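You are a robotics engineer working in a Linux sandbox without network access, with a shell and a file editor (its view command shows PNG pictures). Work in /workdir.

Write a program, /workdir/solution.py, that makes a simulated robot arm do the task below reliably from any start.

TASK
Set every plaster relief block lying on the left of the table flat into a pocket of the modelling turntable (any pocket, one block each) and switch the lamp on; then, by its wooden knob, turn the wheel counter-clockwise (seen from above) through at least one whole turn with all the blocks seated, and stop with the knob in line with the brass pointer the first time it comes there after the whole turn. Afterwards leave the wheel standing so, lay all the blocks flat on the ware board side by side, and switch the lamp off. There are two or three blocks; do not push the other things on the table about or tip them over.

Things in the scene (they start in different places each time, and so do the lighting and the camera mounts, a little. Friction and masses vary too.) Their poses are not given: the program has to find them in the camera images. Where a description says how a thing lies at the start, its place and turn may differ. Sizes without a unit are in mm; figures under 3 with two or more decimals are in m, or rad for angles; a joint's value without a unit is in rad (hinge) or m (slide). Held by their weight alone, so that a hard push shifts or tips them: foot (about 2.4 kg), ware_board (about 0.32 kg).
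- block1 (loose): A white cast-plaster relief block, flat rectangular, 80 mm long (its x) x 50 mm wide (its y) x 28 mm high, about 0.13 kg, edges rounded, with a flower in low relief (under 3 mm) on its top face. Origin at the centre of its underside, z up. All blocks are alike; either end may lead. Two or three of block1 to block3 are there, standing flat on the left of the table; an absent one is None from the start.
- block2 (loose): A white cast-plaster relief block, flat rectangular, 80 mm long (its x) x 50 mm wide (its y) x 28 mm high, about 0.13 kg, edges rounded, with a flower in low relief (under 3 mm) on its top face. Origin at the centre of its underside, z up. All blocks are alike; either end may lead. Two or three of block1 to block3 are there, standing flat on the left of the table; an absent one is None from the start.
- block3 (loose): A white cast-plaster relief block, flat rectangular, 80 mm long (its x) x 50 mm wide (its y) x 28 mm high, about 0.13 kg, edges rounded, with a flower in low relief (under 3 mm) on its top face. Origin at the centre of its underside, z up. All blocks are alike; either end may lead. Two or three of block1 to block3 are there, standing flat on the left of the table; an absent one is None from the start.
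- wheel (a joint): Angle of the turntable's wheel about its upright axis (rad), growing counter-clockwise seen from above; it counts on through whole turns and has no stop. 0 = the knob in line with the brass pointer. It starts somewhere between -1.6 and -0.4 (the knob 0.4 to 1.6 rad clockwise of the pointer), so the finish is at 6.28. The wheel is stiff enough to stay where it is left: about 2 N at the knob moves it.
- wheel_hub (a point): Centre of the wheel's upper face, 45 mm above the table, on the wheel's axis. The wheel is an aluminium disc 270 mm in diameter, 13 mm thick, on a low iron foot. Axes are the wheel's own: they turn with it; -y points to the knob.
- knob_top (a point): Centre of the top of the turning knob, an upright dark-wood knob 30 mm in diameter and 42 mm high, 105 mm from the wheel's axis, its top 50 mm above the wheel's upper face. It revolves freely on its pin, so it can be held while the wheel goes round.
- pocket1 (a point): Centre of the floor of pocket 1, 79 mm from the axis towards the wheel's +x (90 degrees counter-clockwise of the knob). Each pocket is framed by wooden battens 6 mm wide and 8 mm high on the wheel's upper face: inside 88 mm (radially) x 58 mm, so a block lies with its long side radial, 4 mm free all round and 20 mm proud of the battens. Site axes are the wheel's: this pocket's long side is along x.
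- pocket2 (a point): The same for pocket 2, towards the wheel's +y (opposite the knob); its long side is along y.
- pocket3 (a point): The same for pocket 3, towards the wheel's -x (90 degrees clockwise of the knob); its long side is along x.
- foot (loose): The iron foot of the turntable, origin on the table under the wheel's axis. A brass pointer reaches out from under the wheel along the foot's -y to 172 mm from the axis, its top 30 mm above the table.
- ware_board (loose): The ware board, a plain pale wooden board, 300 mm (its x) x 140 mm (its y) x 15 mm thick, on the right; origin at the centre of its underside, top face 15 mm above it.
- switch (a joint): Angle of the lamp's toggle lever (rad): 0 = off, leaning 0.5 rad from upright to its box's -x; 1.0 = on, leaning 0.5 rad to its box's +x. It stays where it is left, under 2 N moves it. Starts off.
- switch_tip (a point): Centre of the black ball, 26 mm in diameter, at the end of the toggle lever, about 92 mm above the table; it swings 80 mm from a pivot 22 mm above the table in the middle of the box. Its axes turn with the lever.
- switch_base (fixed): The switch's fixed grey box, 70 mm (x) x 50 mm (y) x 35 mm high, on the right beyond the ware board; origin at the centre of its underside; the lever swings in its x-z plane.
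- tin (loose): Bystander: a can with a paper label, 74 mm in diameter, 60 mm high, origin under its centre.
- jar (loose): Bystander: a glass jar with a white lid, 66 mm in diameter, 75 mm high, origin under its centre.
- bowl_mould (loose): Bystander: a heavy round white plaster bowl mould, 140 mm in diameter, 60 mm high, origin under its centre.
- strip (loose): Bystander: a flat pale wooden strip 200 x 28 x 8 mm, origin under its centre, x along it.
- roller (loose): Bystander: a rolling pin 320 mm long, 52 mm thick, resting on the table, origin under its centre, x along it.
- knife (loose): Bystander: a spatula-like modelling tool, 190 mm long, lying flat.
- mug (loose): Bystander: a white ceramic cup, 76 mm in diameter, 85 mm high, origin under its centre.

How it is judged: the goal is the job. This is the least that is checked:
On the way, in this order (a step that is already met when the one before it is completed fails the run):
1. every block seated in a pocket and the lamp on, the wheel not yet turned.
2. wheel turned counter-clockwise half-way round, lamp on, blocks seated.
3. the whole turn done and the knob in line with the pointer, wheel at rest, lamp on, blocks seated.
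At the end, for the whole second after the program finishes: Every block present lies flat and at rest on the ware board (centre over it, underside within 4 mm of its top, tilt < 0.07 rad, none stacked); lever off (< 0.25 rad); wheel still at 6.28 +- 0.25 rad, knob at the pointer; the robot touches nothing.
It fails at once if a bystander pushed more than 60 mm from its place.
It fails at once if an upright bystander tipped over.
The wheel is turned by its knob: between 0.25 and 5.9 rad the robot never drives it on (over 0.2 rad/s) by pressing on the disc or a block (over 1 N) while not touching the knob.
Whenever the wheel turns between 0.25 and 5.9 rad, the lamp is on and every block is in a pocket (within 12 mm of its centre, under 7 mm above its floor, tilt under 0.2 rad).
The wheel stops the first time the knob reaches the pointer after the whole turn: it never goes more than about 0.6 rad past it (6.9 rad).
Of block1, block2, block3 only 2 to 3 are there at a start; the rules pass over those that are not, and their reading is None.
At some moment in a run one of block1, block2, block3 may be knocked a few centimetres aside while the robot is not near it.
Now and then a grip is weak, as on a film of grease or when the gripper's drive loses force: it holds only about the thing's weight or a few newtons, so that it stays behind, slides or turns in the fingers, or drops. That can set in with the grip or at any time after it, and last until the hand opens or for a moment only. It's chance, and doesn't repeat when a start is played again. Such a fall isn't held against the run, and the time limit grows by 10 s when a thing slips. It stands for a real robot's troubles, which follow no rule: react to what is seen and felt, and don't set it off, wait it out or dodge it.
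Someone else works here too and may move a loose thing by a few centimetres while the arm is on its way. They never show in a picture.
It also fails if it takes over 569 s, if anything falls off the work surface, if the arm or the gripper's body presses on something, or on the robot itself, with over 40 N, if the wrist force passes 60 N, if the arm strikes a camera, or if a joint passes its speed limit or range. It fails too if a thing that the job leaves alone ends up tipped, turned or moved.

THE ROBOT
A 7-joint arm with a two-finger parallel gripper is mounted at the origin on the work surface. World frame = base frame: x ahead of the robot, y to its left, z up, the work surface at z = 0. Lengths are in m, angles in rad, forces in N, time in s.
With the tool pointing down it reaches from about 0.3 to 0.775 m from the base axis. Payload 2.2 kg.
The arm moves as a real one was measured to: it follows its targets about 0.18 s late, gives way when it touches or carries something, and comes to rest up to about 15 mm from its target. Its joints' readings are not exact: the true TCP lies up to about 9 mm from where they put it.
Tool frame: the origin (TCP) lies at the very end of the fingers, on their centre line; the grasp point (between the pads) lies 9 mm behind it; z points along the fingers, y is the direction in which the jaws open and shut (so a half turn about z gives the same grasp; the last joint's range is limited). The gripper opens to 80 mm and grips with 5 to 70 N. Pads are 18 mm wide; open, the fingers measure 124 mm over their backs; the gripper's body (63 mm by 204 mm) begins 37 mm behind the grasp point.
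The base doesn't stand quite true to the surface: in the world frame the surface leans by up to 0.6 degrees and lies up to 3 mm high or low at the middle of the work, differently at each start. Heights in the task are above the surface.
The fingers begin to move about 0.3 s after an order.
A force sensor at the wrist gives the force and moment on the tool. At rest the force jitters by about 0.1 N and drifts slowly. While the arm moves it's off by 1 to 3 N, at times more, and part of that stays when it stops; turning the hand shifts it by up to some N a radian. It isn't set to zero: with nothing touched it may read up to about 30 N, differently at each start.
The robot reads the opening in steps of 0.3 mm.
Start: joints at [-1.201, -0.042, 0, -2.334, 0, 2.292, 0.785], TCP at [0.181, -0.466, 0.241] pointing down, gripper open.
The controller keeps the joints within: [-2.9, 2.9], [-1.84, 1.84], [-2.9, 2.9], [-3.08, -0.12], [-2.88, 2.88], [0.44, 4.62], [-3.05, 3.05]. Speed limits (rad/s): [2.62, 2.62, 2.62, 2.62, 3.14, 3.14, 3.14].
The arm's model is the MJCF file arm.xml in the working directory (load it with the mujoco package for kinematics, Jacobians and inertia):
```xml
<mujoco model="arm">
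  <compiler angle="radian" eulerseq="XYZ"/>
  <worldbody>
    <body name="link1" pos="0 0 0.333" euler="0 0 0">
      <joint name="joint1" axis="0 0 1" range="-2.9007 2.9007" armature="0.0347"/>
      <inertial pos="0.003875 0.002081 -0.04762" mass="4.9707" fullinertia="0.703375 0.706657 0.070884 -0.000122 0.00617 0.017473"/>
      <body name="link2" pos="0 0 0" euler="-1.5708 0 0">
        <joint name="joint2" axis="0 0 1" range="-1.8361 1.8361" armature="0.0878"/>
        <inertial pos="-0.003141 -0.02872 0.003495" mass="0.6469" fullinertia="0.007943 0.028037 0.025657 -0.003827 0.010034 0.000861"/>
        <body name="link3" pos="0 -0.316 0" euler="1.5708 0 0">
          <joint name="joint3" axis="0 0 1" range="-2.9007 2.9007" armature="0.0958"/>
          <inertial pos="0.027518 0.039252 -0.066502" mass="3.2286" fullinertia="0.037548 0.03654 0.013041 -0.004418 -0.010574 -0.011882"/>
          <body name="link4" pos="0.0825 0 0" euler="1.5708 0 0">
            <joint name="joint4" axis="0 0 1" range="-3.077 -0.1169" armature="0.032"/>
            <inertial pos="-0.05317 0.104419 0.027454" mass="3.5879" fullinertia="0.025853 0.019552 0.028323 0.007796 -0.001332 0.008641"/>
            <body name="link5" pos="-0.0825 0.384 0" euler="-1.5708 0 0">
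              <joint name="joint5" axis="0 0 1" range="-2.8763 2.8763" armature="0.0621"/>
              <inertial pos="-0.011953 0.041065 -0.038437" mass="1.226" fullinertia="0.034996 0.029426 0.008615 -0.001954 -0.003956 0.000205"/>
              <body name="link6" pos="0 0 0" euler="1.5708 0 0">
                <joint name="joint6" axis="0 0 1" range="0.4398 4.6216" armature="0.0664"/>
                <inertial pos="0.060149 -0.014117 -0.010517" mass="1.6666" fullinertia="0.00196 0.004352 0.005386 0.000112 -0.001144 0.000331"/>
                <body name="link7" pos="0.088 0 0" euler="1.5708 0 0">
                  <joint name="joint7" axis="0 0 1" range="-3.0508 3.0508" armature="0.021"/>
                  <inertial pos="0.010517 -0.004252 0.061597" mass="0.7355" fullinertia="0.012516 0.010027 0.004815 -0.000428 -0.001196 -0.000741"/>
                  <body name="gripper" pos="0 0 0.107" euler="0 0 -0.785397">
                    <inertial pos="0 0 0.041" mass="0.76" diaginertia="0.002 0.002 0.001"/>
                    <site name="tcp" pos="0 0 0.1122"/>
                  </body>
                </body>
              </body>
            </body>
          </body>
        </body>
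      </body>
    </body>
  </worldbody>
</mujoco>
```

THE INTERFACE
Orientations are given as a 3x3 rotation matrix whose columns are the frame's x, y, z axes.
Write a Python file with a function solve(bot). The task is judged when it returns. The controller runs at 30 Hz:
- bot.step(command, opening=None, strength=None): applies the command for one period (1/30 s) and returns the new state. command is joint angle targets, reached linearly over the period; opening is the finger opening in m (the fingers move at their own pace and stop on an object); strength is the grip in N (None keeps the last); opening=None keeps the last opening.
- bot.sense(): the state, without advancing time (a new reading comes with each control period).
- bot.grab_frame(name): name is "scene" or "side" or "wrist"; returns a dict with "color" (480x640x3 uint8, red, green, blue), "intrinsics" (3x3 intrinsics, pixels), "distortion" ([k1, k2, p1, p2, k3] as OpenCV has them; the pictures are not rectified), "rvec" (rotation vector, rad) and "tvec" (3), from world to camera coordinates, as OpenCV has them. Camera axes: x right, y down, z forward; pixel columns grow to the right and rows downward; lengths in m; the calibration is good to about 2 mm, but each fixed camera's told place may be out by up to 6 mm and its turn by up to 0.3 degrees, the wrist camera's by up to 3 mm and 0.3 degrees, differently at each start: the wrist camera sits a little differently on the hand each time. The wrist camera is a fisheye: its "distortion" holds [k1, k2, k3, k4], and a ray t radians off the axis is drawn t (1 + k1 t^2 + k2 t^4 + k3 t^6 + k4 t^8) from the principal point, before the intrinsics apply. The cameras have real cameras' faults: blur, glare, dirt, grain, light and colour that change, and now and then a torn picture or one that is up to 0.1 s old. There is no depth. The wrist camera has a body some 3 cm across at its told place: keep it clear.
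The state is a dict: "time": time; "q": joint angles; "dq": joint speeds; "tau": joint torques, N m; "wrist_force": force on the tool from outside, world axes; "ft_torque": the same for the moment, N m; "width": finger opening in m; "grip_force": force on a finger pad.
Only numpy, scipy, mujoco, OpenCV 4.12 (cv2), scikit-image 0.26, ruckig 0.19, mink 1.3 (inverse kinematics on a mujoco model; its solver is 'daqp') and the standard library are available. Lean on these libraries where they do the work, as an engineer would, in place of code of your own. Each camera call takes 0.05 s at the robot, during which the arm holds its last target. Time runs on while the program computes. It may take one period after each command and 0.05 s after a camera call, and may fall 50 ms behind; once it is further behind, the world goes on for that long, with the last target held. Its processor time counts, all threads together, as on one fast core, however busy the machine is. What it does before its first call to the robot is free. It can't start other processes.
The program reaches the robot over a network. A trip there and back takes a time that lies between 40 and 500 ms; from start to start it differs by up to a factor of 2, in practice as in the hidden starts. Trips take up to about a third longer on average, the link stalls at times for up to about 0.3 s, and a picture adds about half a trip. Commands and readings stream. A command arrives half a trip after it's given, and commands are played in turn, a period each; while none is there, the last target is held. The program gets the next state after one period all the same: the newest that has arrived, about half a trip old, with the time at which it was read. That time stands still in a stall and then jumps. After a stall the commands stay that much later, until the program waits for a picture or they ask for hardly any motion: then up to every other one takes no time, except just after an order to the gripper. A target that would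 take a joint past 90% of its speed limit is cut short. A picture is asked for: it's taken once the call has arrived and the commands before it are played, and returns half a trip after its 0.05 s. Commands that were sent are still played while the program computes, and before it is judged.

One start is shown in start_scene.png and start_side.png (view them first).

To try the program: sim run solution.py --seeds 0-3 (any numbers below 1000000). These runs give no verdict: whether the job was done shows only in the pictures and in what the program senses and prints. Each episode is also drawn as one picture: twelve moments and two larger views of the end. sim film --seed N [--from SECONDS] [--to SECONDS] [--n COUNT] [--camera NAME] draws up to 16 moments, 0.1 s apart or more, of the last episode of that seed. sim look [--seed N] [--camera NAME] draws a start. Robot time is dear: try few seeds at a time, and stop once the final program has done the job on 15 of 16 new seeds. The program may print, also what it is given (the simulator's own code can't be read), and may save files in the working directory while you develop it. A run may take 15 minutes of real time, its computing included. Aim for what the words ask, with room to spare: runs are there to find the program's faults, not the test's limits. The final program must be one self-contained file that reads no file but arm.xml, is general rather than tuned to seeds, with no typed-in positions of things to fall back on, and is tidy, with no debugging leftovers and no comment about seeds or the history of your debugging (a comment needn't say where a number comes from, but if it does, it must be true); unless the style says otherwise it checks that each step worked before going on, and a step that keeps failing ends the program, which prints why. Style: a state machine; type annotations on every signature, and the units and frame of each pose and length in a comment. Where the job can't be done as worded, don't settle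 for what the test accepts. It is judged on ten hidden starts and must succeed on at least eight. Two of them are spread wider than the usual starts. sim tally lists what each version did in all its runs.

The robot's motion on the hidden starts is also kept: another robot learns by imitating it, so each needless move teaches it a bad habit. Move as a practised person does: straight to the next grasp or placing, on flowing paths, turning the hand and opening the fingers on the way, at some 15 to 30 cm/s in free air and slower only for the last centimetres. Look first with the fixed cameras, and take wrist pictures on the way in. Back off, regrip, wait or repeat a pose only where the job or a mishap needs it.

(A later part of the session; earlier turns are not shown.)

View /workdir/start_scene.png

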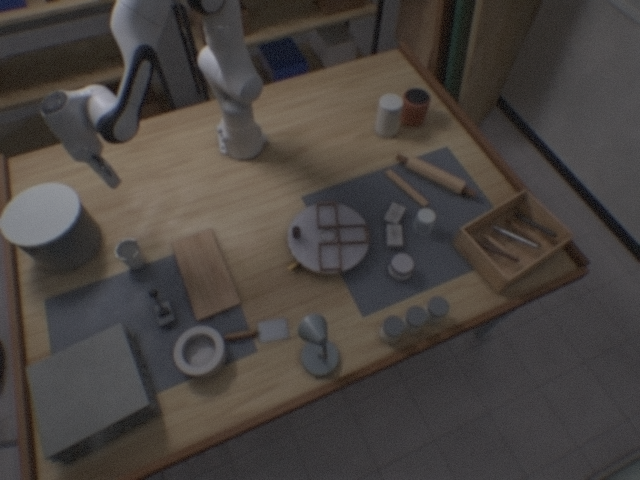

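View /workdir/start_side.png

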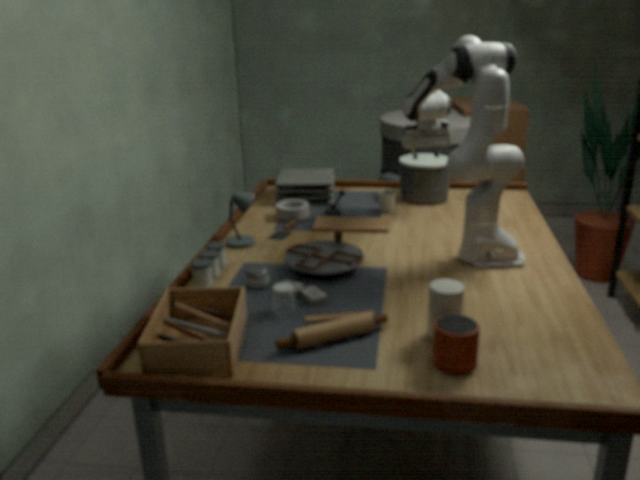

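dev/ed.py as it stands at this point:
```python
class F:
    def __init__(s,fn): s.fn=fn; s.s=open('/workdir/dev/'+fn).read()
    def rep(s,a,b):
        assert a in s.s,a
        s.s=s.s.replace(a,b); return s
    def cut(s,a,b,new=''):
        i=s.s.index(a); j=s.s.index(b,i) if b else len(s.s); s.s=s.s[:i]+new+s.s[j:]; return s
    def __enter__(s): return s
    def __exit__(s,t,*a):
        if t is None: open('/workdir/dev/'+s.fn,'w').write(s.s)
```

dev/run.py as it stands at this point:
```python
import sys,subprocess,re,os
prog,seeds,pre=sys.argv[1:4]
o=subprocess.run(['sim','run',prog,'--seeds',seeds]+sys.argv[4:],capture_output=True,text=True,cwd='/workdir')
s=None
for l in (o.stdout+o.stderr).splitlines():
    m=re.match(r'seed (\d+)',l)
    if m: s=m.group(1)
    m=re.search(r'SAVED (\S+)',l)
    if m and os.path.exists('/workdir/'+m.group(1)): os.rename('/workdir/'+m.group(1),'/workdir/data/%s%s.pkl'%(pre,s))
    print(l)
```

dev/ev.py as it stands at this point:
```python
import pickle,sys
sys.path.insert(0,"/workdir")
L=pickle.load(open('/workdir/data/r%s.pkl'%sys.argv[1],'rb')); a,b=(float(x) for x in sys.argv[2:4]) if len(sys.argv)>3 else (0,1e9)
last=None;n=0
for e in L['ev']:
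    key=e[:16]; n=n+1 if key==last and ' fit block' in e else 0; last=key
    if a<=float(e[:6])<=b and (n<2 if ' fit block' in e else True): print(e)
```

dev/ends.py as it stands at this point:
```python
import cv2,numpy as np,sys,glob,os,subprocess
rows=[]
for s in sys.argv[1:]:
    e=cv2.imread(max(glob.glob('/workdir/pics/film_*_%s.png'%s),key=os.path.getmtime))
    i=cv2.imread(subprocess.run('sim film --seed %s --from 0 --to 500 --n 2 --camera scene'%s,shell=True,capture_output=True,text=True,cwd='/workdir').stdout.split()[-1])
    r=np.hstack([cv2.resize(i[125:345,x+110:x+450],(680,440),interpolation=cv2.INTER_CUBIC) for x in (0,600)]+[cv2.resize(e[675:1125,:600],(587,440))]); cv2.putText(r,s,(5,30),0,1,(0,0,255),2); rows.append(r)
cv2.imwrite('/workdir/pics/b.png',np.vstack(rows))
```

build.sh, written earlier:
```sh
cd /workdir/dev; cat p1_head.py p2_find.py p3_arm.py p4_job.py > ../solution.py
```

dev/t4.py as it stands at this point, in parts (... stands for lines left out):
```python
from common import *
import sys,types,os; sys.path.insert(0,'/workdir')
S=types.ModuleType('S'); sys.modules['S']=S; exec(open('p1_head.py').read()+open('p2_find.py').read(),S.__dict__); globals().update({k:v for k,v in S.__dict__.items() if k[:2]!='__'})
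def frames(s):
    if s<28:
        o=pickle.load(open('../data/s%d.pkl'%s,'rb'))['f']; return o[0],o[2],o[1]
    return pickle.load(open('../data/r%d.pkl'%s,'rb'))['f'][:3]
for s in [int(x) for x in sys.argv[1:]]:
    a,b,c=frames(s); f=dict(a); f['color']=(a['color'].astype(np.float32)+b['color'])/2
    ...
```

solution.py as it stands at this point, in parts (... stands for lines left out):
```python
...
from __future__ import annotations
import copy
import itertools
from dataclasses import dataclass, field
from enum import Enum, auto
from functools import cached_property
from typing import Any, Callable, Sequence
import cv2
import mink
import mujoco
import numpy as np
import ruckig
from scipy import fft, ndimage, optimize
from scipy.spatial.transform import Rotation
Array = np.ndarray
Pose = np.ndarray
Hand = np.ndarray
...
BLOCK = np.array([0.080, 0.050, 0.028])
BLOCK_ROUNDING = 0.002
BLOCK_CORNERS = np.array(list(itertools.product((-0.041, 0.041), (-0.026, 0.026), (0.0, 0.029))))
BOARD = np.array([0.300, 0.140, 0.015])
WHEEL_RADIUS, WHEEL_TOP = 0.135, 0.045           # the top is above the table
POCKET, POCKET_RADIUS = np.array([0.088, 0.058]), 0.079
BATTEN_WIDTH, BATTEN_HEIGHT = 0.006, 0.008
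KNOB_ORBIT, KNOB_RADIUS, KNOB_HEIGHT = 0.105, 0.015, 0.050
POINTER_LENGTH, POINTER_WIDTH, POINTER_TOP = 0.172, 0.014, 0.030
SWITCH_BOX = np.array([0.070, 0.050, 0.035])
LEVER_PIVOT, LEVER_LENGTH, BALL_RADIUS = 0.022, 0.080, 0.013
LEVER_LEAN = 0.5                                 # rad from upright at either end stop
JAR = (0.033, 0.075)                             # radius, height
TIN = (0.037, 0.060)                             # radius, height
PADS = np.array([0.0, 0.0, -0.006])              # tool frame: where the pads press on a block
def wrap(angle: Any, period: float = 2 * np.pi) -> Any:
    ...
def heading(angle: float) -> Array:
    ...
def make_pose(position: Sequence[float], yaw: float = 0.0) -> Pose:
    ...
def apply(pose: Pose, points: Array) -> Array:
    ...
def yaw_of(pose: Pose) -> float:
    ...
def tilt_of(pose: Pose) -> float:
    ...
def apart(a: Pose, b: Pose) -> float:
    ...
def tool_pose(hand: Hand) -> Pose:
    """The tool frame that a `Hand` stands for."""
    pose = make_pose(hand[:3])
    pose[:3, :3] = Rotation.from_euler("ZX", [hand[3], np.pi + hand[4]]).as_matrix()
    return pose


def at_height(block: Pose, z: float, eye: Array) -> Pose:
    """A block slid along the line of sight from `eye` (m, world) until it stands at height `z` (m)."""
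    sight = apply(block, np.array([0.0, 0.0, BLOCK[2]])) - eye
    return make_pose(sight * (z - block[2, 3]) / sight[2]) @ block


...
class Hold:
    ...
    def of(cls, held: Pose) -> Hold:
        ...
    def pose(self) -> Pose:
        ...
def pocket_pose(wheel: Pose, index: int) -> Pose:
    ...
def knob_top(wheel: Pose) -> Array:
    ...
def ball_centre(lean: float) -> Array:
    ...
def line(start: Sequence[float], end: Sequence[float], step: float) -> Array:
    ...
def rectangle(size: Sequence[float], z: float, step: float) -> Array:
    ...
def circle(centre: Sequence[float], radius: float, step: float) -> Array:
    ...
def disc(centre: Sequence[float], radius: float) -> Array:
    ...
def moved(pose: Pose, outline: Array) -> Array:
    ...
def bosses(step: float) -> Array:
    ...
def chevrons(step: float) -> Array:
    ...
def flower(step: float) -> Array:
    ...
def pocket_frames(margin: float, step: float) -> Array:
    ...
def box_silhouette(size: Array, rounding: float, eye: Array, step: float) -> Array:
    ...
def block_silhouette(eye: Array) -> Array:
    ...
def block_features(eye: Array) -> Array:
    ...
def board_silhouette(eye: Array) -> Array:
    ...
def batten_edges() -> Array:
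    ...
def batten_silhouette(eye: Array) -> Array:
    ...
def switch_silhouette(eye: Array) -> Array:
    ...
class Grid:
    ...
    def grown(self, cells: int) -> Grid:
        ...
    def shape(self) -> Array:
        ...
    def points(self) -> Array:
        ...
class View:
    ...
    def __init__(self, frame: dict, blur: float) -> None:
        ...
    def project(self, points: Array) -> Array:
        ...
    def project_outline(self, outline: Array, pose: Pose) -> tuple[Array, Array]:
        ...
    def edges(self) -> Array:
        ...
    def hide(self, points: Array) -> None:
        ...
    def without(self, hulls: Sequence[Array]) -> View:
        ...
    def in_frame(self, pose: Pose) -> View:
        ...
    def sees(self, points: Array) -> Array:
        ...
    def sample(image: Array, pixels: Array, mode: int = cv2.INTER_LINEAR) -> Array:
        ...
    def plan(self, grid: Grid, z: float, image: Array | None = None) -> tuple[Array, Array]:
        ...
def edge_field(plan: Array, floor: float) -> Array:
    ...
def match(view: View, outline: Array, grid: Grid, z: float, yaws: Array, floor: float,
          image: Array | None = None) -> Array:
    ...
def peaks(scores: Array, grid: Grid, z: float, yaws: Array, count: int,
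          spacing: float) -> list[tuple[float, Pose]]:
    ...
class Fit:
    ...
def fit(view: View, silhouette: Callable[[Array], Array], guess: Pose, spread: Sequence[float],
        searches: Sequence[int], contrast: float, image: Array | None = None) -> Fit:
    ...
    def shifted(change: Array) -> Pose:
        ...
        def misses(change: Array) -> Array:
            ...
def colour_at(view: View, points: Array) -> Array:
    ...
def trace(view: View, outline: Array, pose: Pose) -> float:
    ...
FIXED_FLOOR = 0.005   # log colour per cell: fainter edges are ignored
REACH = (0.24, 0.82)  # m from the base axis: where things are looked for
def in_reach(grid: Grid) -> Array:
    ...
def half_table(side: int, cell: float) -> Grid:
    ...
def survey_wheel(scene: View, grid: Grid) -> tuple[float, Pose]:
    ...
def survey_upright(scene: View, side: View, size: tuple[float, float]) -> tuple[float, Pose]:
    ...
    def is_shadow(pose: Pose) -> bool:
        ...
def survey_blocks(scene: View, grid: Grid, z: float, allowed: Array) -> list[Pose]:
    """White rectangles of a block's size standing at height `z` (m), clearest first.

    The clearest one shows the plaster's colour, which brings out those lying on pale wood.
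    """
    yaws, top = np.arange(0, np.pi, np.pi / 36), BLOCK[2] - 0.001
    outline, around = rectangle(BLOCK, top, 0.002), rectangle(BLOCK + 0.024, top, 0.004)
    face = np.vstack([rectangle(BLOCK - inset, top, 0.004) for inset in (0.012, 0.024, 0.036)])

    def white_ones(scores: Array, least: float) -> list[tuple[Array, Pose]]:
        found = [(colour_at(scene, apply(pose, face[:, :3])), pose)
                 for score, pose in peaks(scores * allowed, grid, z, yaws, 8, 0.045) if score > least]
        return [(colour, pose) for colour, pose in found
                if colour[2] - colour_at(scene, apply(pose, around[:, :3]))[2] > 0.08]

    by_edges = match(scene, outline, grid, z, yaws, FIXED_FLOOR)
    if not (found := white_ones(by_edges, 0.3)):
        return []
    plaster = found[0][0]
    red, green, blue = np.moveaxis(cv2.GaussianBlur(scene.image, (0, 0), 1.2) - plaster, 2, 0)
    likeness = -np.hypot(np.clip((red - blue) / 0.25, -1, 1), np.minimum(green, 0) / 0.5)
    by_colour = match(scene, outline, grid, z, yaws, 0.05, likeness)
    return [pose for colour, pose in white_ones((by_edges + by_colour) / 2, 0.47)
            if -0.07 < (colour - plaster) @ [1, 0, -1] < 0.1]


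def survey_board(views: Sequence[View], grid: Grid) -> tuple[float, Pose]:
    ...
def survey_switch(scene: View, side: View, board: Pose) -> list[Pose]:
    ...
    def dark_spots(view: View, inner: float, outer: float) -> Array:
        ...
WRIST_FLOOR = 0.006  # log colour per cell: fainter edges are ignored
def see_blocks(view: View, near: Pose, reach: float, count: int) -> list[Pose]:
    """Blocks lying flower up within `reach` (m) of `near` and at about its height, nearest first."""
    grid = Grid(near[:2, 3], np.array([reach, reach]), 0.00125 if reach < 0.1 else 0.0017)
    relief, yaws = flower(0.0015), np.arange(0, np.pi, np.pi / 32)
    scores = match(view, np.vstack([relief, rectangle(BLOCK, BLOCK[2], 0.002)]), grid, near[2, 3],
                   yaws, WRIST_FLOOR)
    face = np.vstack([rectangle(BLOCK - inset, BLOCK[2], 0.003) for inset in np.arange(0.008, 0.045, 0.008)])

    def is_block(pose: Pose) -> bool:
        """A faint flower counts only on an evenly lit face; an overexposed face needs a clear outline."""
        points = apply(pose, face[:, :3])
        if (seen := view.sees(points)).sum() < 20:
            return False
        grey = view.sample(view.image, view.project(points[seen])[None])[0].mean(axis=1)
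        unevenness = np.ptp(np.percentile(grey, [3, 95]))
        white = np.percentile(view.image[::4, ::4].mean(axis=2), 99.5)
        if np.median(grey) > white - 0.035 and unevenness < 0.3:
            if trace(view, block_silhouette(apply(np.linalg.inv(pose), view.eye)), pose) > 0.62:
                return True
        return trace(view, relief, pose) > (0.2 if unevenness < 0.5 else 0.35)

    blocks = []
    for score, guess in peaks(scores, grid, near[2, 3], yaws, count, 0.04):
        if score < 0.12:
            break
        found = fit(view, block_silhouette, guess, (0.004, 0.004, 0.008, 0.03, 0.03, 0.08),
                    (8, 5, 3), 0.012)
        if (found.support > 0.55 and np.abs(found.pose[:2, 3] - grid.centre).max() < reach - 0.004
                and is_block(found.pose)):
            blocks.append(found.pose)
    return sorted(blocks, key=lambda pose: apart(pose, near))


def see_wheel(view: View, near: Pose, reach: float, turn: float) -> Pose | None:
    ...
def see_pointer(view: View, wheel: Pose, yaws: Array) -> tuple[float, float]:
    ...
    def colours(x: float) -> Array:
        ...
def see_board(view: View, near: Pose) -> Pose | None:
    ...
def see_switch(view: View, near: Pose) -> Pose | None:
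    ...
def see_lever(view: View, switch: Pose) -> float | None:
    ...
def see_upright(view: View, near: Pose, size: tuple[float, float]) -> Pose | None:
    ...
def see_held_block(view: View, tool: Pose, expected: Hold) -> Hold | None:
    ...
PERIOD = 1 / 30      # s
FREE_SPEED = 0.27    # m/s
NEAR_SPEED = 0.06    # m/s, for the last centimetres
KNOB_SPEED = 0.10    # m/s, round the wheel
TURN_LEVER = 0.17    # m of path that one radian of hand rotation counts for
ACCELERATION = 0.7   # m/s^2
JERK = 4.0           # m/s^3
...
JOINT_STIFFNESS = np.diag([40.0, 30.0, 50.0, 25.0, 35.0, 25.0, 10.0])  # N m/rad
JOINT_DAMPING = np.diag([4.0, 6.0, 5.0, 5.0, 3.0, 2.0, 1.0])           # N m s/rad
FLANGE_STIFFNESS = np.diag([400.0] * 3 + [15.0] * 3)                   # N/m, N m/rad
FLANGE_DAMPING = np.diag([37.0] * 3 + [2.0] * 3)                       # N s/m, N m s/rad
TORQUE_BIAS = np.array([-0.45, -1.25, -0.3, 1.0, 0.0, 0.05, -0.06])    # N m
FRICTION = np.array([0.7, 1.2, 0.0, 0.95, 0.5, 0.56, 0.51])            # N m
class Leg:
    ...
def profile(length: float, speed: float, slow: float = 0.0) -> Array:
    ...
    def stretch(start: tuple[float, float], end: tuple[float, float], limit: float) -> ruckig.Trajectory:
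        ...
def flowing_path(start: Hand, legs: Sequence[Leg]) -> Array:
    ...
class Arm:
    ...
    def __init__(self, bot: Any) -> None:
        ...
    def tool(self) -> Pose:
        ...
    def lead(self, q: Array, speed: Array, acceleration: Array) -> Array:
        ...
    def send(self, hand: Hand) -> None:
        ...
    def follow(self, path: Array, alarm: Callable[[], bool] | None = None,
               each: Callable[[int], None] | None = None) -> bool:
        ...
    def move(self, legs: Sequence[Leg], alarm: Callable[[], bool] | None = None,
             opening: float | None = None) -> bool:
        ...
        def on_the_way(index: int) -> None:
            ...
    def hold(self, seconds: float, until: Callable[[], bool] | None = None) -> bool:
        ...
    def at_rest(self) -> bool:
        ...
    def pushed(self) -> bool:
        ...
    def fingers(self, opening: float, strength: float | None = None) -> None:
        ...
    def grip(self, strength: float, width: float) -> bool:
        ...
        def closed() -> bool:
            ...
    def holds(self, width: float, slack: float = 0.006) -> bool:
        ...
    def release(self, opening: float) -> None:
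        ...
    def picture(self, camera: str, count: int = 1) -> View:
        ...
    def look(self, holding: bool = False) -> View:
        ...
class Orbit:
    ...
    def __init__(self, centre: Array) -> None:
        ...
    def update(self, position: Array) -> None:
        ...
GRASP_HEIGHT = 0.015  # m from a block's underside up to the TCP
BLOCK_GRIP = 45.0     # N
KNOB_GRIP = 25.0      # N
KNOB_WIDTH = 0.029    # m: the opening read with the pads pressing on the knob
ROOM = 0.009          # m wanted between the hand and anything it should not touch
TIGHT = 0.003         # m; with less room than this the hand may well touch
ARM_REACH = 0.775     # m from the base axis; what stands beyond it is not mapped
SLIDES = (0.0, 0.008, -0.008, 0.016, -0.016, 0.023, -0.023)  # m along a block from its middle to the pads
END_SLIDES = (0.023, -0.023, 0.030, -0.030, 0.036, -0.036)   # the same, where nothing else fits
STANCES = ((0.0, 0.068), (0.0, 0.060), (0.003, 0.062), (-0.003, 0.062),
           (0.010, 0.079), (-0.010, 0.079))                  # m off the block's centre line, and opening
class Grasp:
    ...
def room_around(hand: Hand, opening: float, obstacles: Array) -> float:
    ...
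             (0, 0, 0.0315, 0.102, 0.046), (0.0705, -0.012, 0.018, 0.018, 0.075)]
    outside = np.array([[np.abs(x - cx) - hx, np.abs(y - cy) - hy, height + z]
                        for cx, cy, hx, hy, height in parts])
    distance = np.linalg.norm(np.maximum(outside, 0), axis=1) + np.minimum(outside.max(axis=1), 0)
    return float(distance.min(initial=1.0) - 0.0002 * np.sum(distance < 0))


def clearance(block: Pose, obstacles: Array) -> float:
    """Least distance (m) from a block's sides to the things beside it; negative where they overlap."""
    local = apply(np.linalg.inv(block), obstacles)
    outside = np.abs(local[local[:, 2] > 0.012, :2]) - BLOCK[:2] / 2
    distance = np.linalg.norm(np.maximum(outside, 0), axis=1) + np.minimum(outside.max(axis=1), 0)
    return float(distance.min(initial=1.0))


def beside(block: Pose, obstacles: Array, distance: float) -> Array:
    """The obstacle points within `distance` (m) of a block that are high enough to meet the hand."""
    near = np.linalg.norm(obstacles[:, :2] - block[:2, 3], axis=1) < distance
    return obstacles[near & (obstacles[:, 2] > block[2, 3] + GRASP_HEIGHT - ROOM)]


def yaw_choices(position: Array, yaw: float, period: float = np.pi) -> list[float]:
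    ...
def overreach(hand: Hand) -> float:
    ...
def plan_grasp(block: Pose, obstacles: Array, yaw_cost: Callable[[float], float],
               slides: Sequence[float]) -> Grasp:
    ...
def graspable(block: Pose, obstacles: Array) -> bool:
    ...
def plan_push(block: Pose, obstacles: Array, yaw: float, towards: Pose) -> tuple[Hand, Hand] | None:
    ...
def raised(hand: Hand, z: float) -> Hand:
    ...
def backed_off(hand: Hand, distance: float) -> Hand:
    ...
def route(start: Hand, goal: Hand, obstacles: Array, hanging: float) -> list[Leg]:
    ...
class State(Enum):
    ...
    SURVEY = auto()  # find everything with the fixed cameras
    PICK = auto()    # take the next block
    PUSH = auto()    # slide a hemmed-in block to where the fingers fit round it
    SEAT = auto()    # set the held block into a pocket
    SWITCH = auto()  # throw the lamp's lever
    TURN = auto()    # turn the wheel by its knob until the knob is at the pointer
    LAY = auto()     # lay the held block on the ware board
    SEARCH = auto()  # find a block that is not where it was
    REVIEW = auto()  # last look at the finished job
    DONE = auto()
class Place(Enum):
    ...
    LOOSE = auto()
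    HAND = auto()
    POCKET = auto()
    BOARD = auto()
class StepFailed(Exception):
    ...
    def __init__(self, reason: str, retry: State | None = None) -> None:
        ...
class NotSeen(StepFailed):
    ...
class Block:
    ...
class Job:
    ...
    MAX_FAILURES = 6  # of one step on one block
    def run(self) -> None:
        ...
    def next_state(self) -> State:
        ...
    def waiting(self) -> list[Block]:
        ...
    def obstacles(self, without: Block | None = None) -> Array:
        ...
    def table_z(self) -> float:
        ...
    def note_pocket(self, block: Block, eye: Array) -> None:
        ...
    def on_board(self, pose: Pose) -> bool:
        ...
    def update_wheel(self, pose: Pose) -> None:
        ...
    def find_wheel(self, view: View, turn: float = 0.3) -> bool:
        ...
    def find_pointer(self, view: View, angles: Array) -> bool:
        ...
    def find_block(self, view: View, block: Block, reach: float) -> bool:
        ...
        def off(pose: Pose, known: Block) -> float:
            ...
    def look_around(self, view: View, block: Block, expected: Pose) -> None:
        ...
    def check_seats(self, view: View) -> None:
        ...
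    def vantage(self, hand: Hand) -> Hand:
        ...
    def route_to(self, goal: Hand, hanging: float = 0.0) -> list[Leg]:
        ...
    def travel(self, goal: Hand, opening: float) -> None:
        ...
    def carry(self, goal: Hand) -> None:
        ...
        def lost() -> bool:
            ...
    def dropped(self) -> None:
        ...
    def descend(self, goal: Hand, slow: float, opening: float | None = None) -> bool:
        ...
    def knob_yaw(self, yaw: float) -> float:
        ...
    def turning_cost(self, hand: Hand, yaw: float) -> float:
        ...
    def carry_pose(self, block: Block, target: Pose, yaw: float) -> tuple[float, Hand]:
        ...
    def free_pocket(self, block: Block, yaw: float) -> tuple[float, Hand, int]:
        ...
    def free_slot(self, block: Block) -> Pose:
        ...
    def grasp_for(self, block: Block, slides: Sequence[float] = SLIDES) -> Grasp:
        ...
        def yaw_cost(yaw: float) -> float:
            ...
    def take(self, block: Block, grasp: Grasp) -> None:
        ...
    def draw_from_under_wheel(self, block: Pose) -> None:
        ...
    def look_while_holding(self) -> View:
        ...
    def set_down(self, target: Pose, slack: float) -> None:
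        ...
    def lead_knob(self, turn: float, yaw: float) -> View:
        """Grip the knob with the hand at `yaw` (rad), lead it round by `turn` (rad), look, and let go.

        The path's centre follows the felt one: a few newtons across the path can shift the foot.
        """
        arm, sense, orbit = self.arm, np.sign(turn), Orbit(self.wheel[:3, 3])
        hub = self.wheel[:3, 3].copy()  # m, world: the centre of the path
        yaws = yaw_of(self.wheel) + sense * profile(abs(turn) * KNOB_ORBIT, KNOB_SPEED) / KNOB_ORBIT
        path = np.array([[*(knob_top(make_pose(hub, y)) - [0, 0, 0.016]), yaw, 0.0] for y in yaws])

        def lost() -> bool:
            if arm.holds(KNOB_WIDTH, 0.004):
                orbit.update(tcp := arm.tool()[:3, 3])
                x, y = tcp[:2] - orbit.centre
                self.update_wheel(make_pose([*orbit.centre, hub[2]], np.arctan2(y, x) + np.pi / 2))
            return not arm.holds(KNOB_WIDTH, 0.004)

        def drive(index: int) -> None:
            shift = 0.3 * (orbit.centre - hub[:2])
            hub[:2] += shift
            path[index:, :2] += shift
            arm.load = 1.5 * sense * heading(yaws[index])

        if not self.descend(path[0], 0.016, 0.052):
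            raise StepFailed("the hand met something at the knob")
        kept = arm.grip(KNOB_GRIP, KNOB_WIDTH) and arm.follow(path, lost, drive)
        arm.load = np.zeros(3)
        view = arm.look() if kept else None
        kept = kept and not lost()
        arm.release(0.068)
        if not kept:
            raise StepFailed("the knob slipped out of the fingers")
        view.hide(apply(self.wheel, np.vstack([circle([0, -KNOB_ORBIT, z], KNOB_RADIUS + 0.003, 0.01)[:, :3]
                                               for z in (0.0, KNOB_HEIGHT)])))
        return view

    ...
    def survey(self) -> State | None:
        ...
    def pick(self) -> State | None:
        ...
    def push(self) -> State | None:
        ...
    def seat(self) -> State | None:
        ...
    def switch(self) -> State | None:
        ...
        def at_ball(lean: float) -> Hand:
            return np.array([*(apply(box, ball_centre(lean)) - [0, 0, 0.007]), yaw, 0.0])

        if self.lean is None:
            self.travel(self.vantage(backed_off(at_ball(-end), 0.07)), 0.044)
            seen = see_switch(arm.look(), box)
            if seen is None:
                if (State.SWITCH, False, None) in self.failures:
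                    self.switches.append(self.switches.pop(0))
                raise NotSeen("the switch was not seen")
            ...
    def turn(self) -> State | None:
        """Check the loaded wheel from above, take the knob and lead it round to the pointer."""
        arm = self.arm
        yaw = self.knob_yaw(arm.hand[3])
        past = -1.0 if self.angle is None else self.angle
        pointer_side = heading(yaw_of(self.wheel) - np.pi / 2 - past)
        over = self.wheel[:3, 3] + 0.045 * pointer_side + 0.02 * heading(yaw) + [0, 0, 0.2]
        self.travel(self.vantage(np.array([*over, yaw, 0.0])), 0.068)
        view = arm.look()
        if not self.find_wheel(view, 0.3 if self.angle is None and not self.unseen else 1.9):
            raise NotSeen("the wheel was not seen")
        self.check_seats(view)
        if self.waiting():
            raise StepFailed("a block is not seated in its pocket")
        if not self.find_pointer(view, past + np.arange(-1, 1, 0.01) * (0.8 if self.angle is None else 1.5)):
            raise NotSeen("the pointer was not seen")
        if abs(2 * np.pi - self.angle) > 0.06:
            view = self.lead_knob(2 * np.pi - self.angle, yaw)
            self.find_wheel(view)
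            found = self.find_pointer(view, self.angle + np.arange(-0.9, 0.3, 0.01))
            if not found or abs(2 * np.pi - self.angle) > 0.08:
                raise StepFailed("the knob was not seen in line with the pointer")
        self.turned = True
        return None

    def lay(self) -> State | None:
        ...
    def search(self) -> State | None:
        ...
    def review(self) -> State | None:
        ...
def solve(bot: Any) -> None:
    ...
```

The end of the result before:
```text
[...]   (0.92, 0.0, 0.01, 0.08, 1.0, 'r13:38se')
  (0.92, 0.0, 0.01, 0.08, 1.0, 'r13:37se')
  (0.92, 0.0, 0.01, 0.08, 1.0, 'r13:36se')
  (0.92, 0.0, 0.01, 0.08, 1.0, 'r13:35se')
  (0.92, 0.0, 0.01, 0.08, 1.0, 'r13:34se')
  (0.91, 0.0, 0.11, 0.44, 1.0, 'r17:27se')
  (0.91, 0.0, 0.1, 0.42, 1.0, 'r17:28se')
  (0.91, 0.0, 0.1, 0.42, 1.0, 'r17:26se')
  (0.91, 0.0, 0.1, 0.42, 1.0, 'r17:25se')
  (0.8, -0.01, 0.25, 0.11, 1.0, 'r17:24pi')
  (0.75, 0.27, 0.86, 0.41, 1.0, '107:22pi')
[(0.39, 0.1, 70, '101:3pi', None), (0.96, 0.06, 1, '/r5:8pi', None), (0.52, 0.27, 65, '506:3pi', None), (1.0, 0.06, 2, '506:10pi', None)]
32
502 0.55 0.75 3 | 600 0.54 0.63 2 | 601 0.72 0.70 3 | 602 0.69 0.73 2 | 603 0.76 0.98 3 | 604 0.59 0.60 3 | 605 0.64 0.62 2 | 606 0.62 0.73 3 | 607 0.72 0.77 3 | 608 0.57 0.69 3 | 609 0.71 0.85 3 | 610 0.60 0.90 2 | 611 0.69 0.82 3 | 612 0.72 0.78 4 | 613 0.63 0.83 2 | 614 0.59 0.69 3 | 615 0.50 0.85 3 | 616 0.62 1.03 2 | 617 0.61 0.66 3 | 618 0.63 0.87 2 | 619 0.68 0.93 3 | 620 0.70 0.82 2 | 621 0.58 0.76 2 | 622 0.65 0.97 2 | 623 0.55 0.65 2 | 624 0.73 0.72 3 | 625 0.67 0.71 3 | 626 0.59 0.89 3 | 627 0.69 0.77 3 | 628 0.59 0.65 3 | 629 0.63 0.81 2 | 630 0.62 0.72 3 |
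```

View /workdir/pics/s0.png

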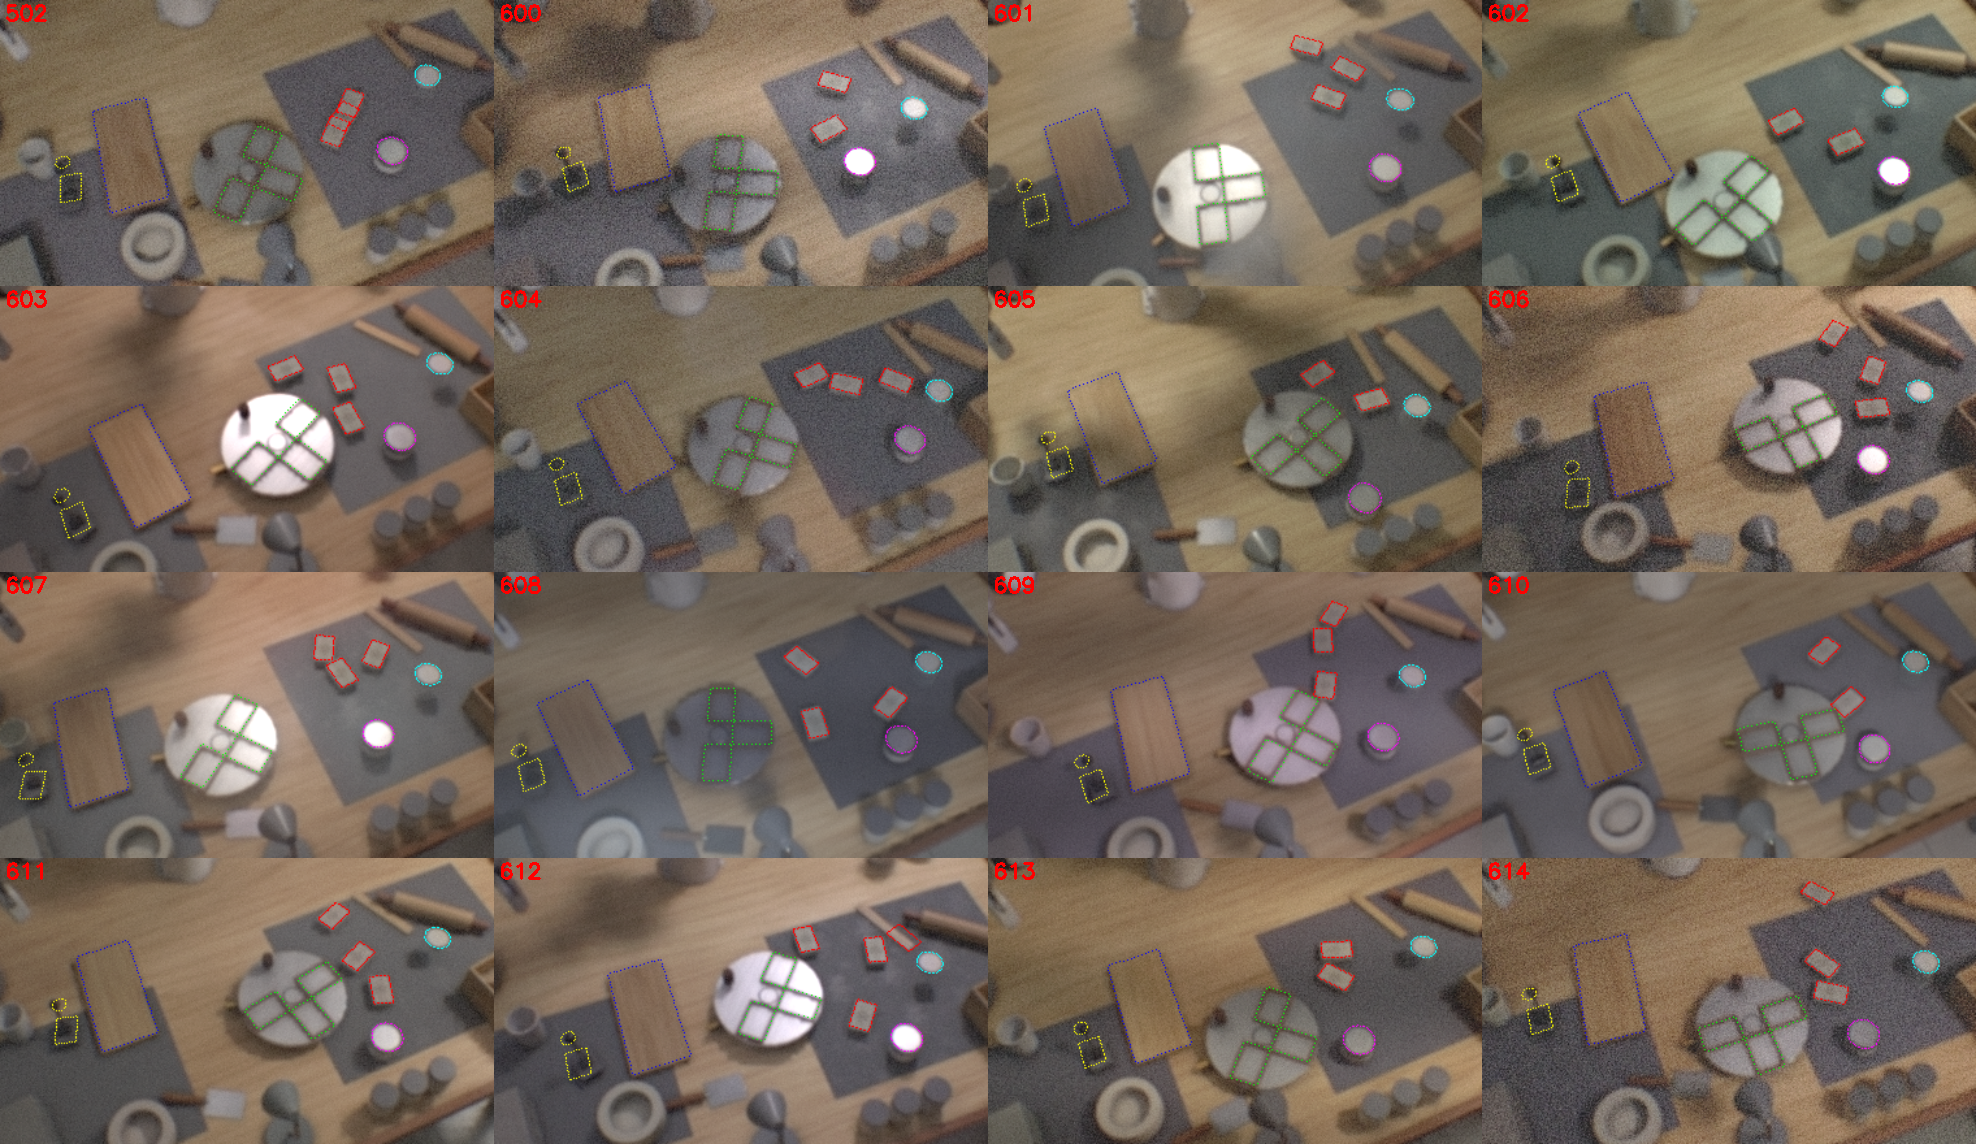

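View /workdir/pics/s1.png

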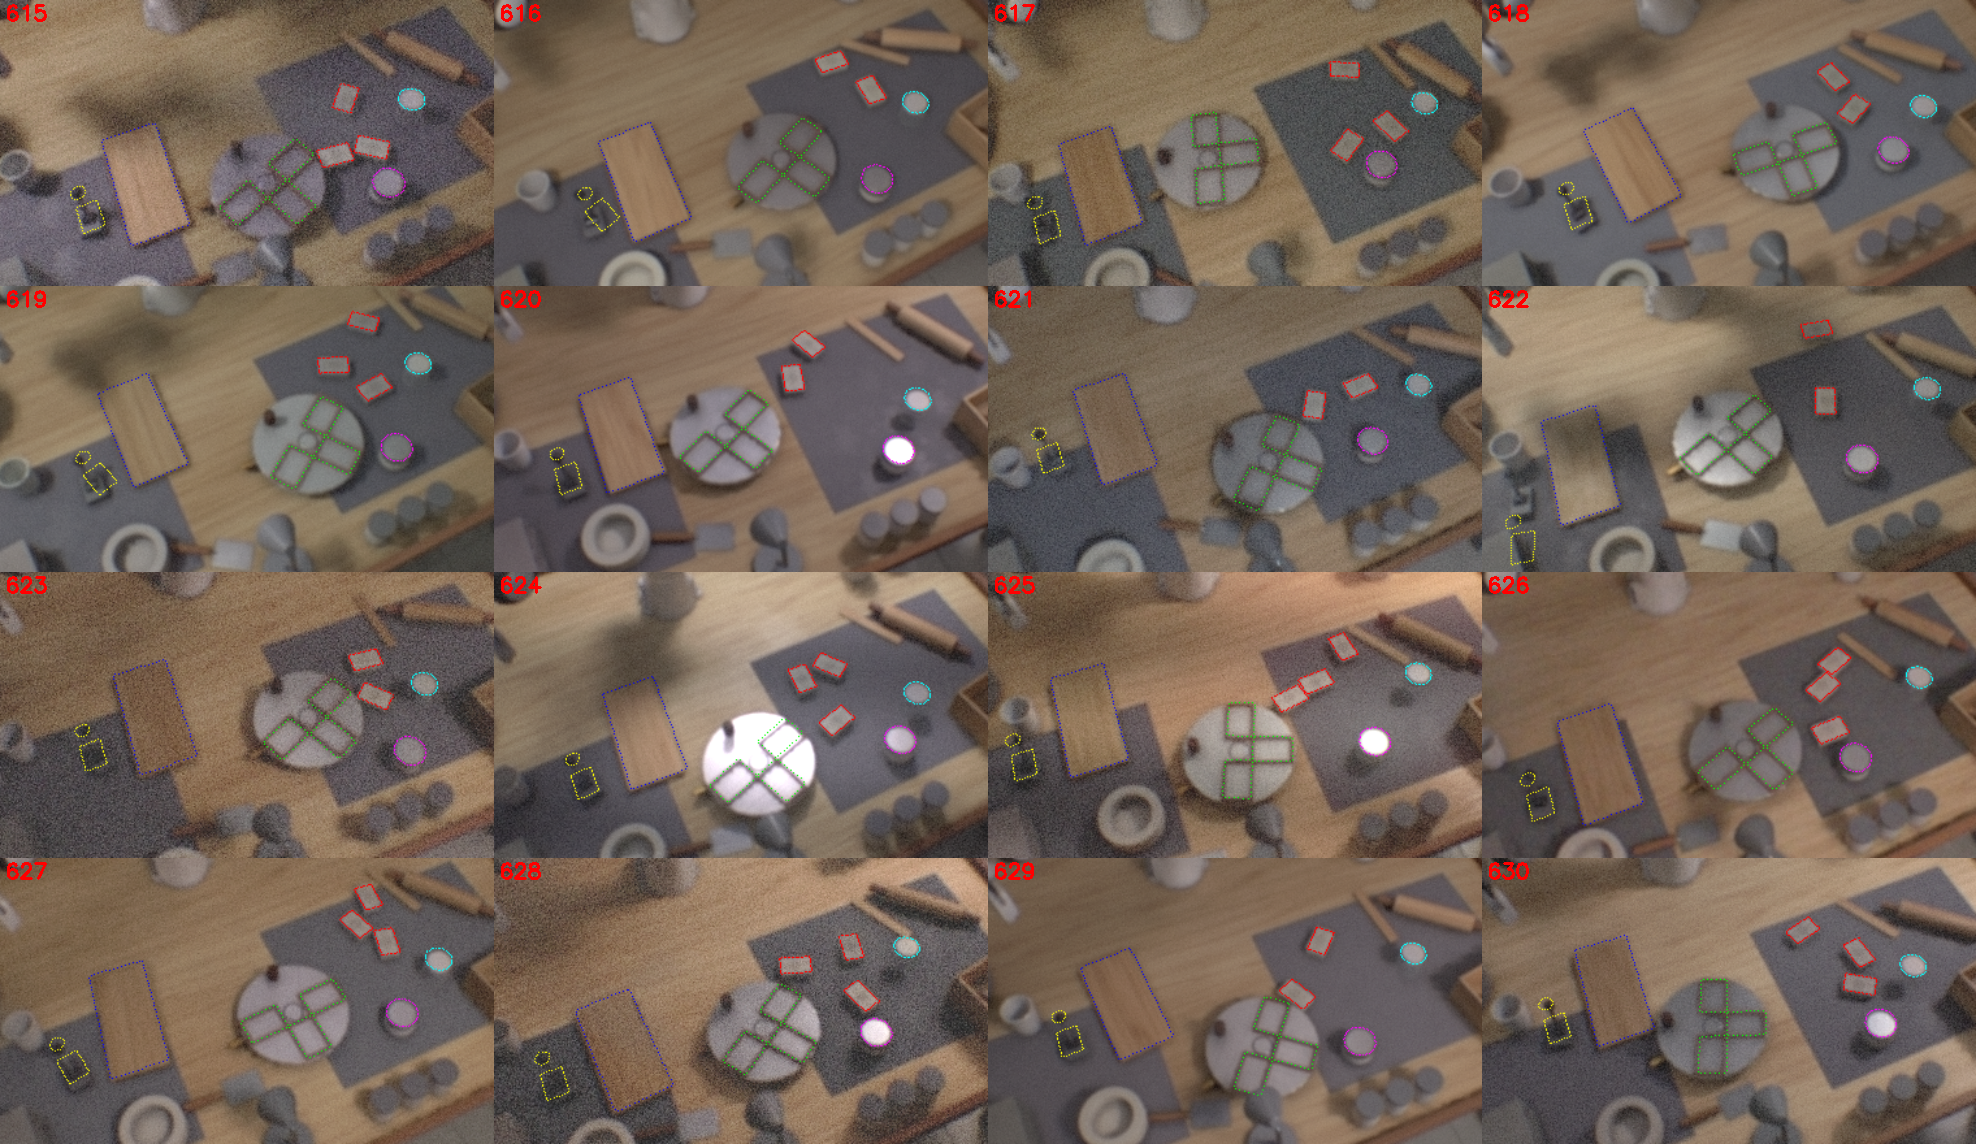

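```bash
cd /workdir/dev; cat > e14.py <<'EOF'
from ed import F
with F('p2_find.py') as f:
    f.rep('''    return [pose for colour, pose in white_ones((by_edges + by_colour) / 2, 0.47)
            if -0.07 < (colour - plaster) @ [1, 0, -1] < 0.1]
''','''    blocks = []
    for colour, pose in white_ones((by_edges + by_colour) / 2, 0.47):
        overlaps = any(clearance(block, apply(pose, face[:, :3])) < -0.006 for block in blocks)
        if -0.07 < (colour - plaster) @ [1, 0, -1] < 0.1 and not overlaps:
            blocks.append(pose)
    return blocks
''')
with F('p3_arm.py') as f:
    c=f.s[f.s.index('def clearance('):f.s.index('def beside(')]; f.rep(c,'')
with F('p1_head.py') as f:
    f.rep('def at_height(',c.replace('to the things beside it;',"to points (m, world) beside it;").replace('negative where they overlap','negative inside it')+'def at_height(')
with F('p4_job.py') as f:
    f.rep('''            seen = see_switch(arm.look(), box)
            if seen is None:
                if (State.SWITCH, False, None) in self.failures:
                    self.switches.append(self.switches.pop(0))
''','''            view = arm.look()
            sightings = (see_switch(view, pose) for pose in self.switches if apart(pose, box) < 0.15)
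            if (seen := next((pose for pose in sightings if pose is not None), None)) is None:
                if self.unseen:
                    self.switches.append(self.switches.pop(0))
''')
EOF
python e14.py; sh build.sh; python -m pyflakes ../solution.py; awk 'length>110' ../solution.py; python t3.py 502 $(seq 600 630) $(seq 0 27); echo; python run.py dev/rec.py 506,622 r | grep -v 'drawn\|SAVED'; python ev.py 622 20 42 | grep -v "fit block\|batten" | cut -c1-130; cd ..; python dev/ends.py 506 622
```

View /workdir/pics/b.png

```text
502 0.55 0.75 2 | 600 0.54 0.63 2 | 601 0.72 0.70 3 | 602 0.69 0.73 2 | 603 0.76 0.98 3 | 604 0.59 0.60 3 | 605 0.64 0.62 2 | 606 0.62 0.73 3 | 607 0.72 0.77 3 | 608 0.57 0.69 3 | 609 0.71 0.85 3 | 610 0.60 0.90 2 | 611 0.69 0.82 3 | 612 0.72 0.78 4 | 613 0.63 0.83 2 | 614 0.59 0.69 3 | 615 0.50 0.85 3 | 616 0.62 1.03 2 | 617 0.61 0.66 3 | 618 0.63 0.87 2 | 619 0.68 0.93 3 | 620 0.70 0.82 2 | 621 0.58 0.76 2 | 622 0.65 0.97 2 | 623 0.55 0.65 2 | 624 0.73 0.72 3 | 625 0.67 0.71 3 | 626 0.59 0.89 3 | 627 0.69 0.77 3 | 628 0.59 0.65 3 | 629 0.63 0.81 2 | 630 0.62 0.72 3 | 0 0.70 0.71 3 | 1 0.72 0.84 3 | 2 0.65 0.85 3 | 3 0.65 0.84 3 | 4 0.69 0.74 3 | 5 0.70 0.73 3 | 6 0.72 0.84 2 | 7 0.60 0.83 2 | 8 0.66 0.77 3 | 9 0.69 0.79 3 | 10 0.70 0.89 3 | 11 0.62 0.73 3 | 12 0.67 0.72 2 | 13 0.65 0.86 3 | 14 0.46 0.91 3 | 15 0.58 0.76 3 | 16 0.66 0.78 3 | 17 0.69 0.86 3 | 18 0.68 0.89 3 | 19 0.65 0.76 2 | 20 0.55 0.69 3 | 21 0.56 0.58 3 | 22 0.68 1.00 2 | 23 0.62 0.85 3 | 24 0.70 0.80 2 | 25 0.51 1.01 2 | 26 0.72 0.78 2 | 27 0.54 0.79 2 | 
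seed 506: ran (136.5 s, 5.68 s of it while the program computed)
  peaks (forces smoothed over 0.04 s; joint_speed as a share of its limit): {'wrist_N': 14.28, 'joint_speed': 0.79}; upsets: ['block1 was moved 34 mm at 5.4 s', 'block3 knocked at 34.0 s']
  printed:
    6.8 s, PICK: the block is hemmed in, so another goes first
    30.2 s, PICK: there is no room for the fingers round the block
    37.9 s, PICK: there is no room for the fingers round the block
    109.5 s, LAY: the block stopped 14 mm too high
    114.2 s, LAY: the block stopped 15 mm too high
    119.0 s, LAY: the block stopped 16 mm too high
    123.9 s, LAY: the block stopped 15 mm too high
    128.7 s, LAY: the block stopped 17 mm too high
    133.5 s, LAY: the block stopped 17 mm too high
    Giving up: LAY keeps failing (the block stopped 17 mm too high).
seed 622: ran (108.04 s, 3.57 s of it while the program computed)
  peaks (forces smoothed over 0.04 s; joint_speed as a share of its limit): {'wrist_N': 23.0, 'joint_speed': 0.54}; upsets: ['block3 knocked at 68.8 s']
  printed:
    53.4 s, TURN: the knob was not seen in line with the pointer
    80.0 s, LAY: the block stopped 29 mm too high
    85.0 s, LAY: the block stopped 29 mm too high
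    90.0 s, LAY: the block stopped 29 mm too high
    94.9 s, LAY: the block stopped 29 mm too high
    99.8 s, LAY: the block stopped 29 mm too high
    104.7 s, LAY: the block stopped 29 mm too high
    Giving up: LAY keeps failing (the block stopped 29 mm too high).
2 run
  21.7 k 464 f 5   grip True w 0.0496 f 45.0 err [ 0.9  1.8 -0.6]
  21.7 k 464 f 5 SEAT
  25.7 k 556 f 6   set_down Hold(grip=array([ 0.0028, -0.003 ,  0.0198]), swing=np.float64(-0.025217396495954728), lean=np.float64
  25.7 k 556 f 6   descend [0.5972 0.0066 0.06   0.384  0.    ]
  27.7 k 615 f 6   rest err [1.8 0.5 2. ]
  27.7 k 615 f 6 SWITCH
  31.7 k 708 f 7     fit switch sup 0.64 vis 0.82 [ 0.6334 -0.5631  0.006 ] yaw 0.082 tilt 0.001
  31.7 k 708 f 7     see_lever None
  31.7 k 708 f 7     fit switch sup 0.84 vis 1.00 [ 0.4732 -0.5354 -0.0006] yaw -0.109 tilt 0.001
  31.7 k 708 f 7     see_lever -0.5652872347719385
  31.7 k 708 f 7   descend [ 0.435  -0.5313  0.0846  1.4615  0.    ]
  36.6 k 824 f 8     see_lever 0.4946621152544401
  36.6 k 824 f 8 TURN
  40.1 k 900 f 9     see_pointer (1.2501421789261835, 0.18247714155989847)
  40.1 k 900 f 9   descend [ 0.4287 -0.0649  0.0826 -0.0403  0.    ]
```

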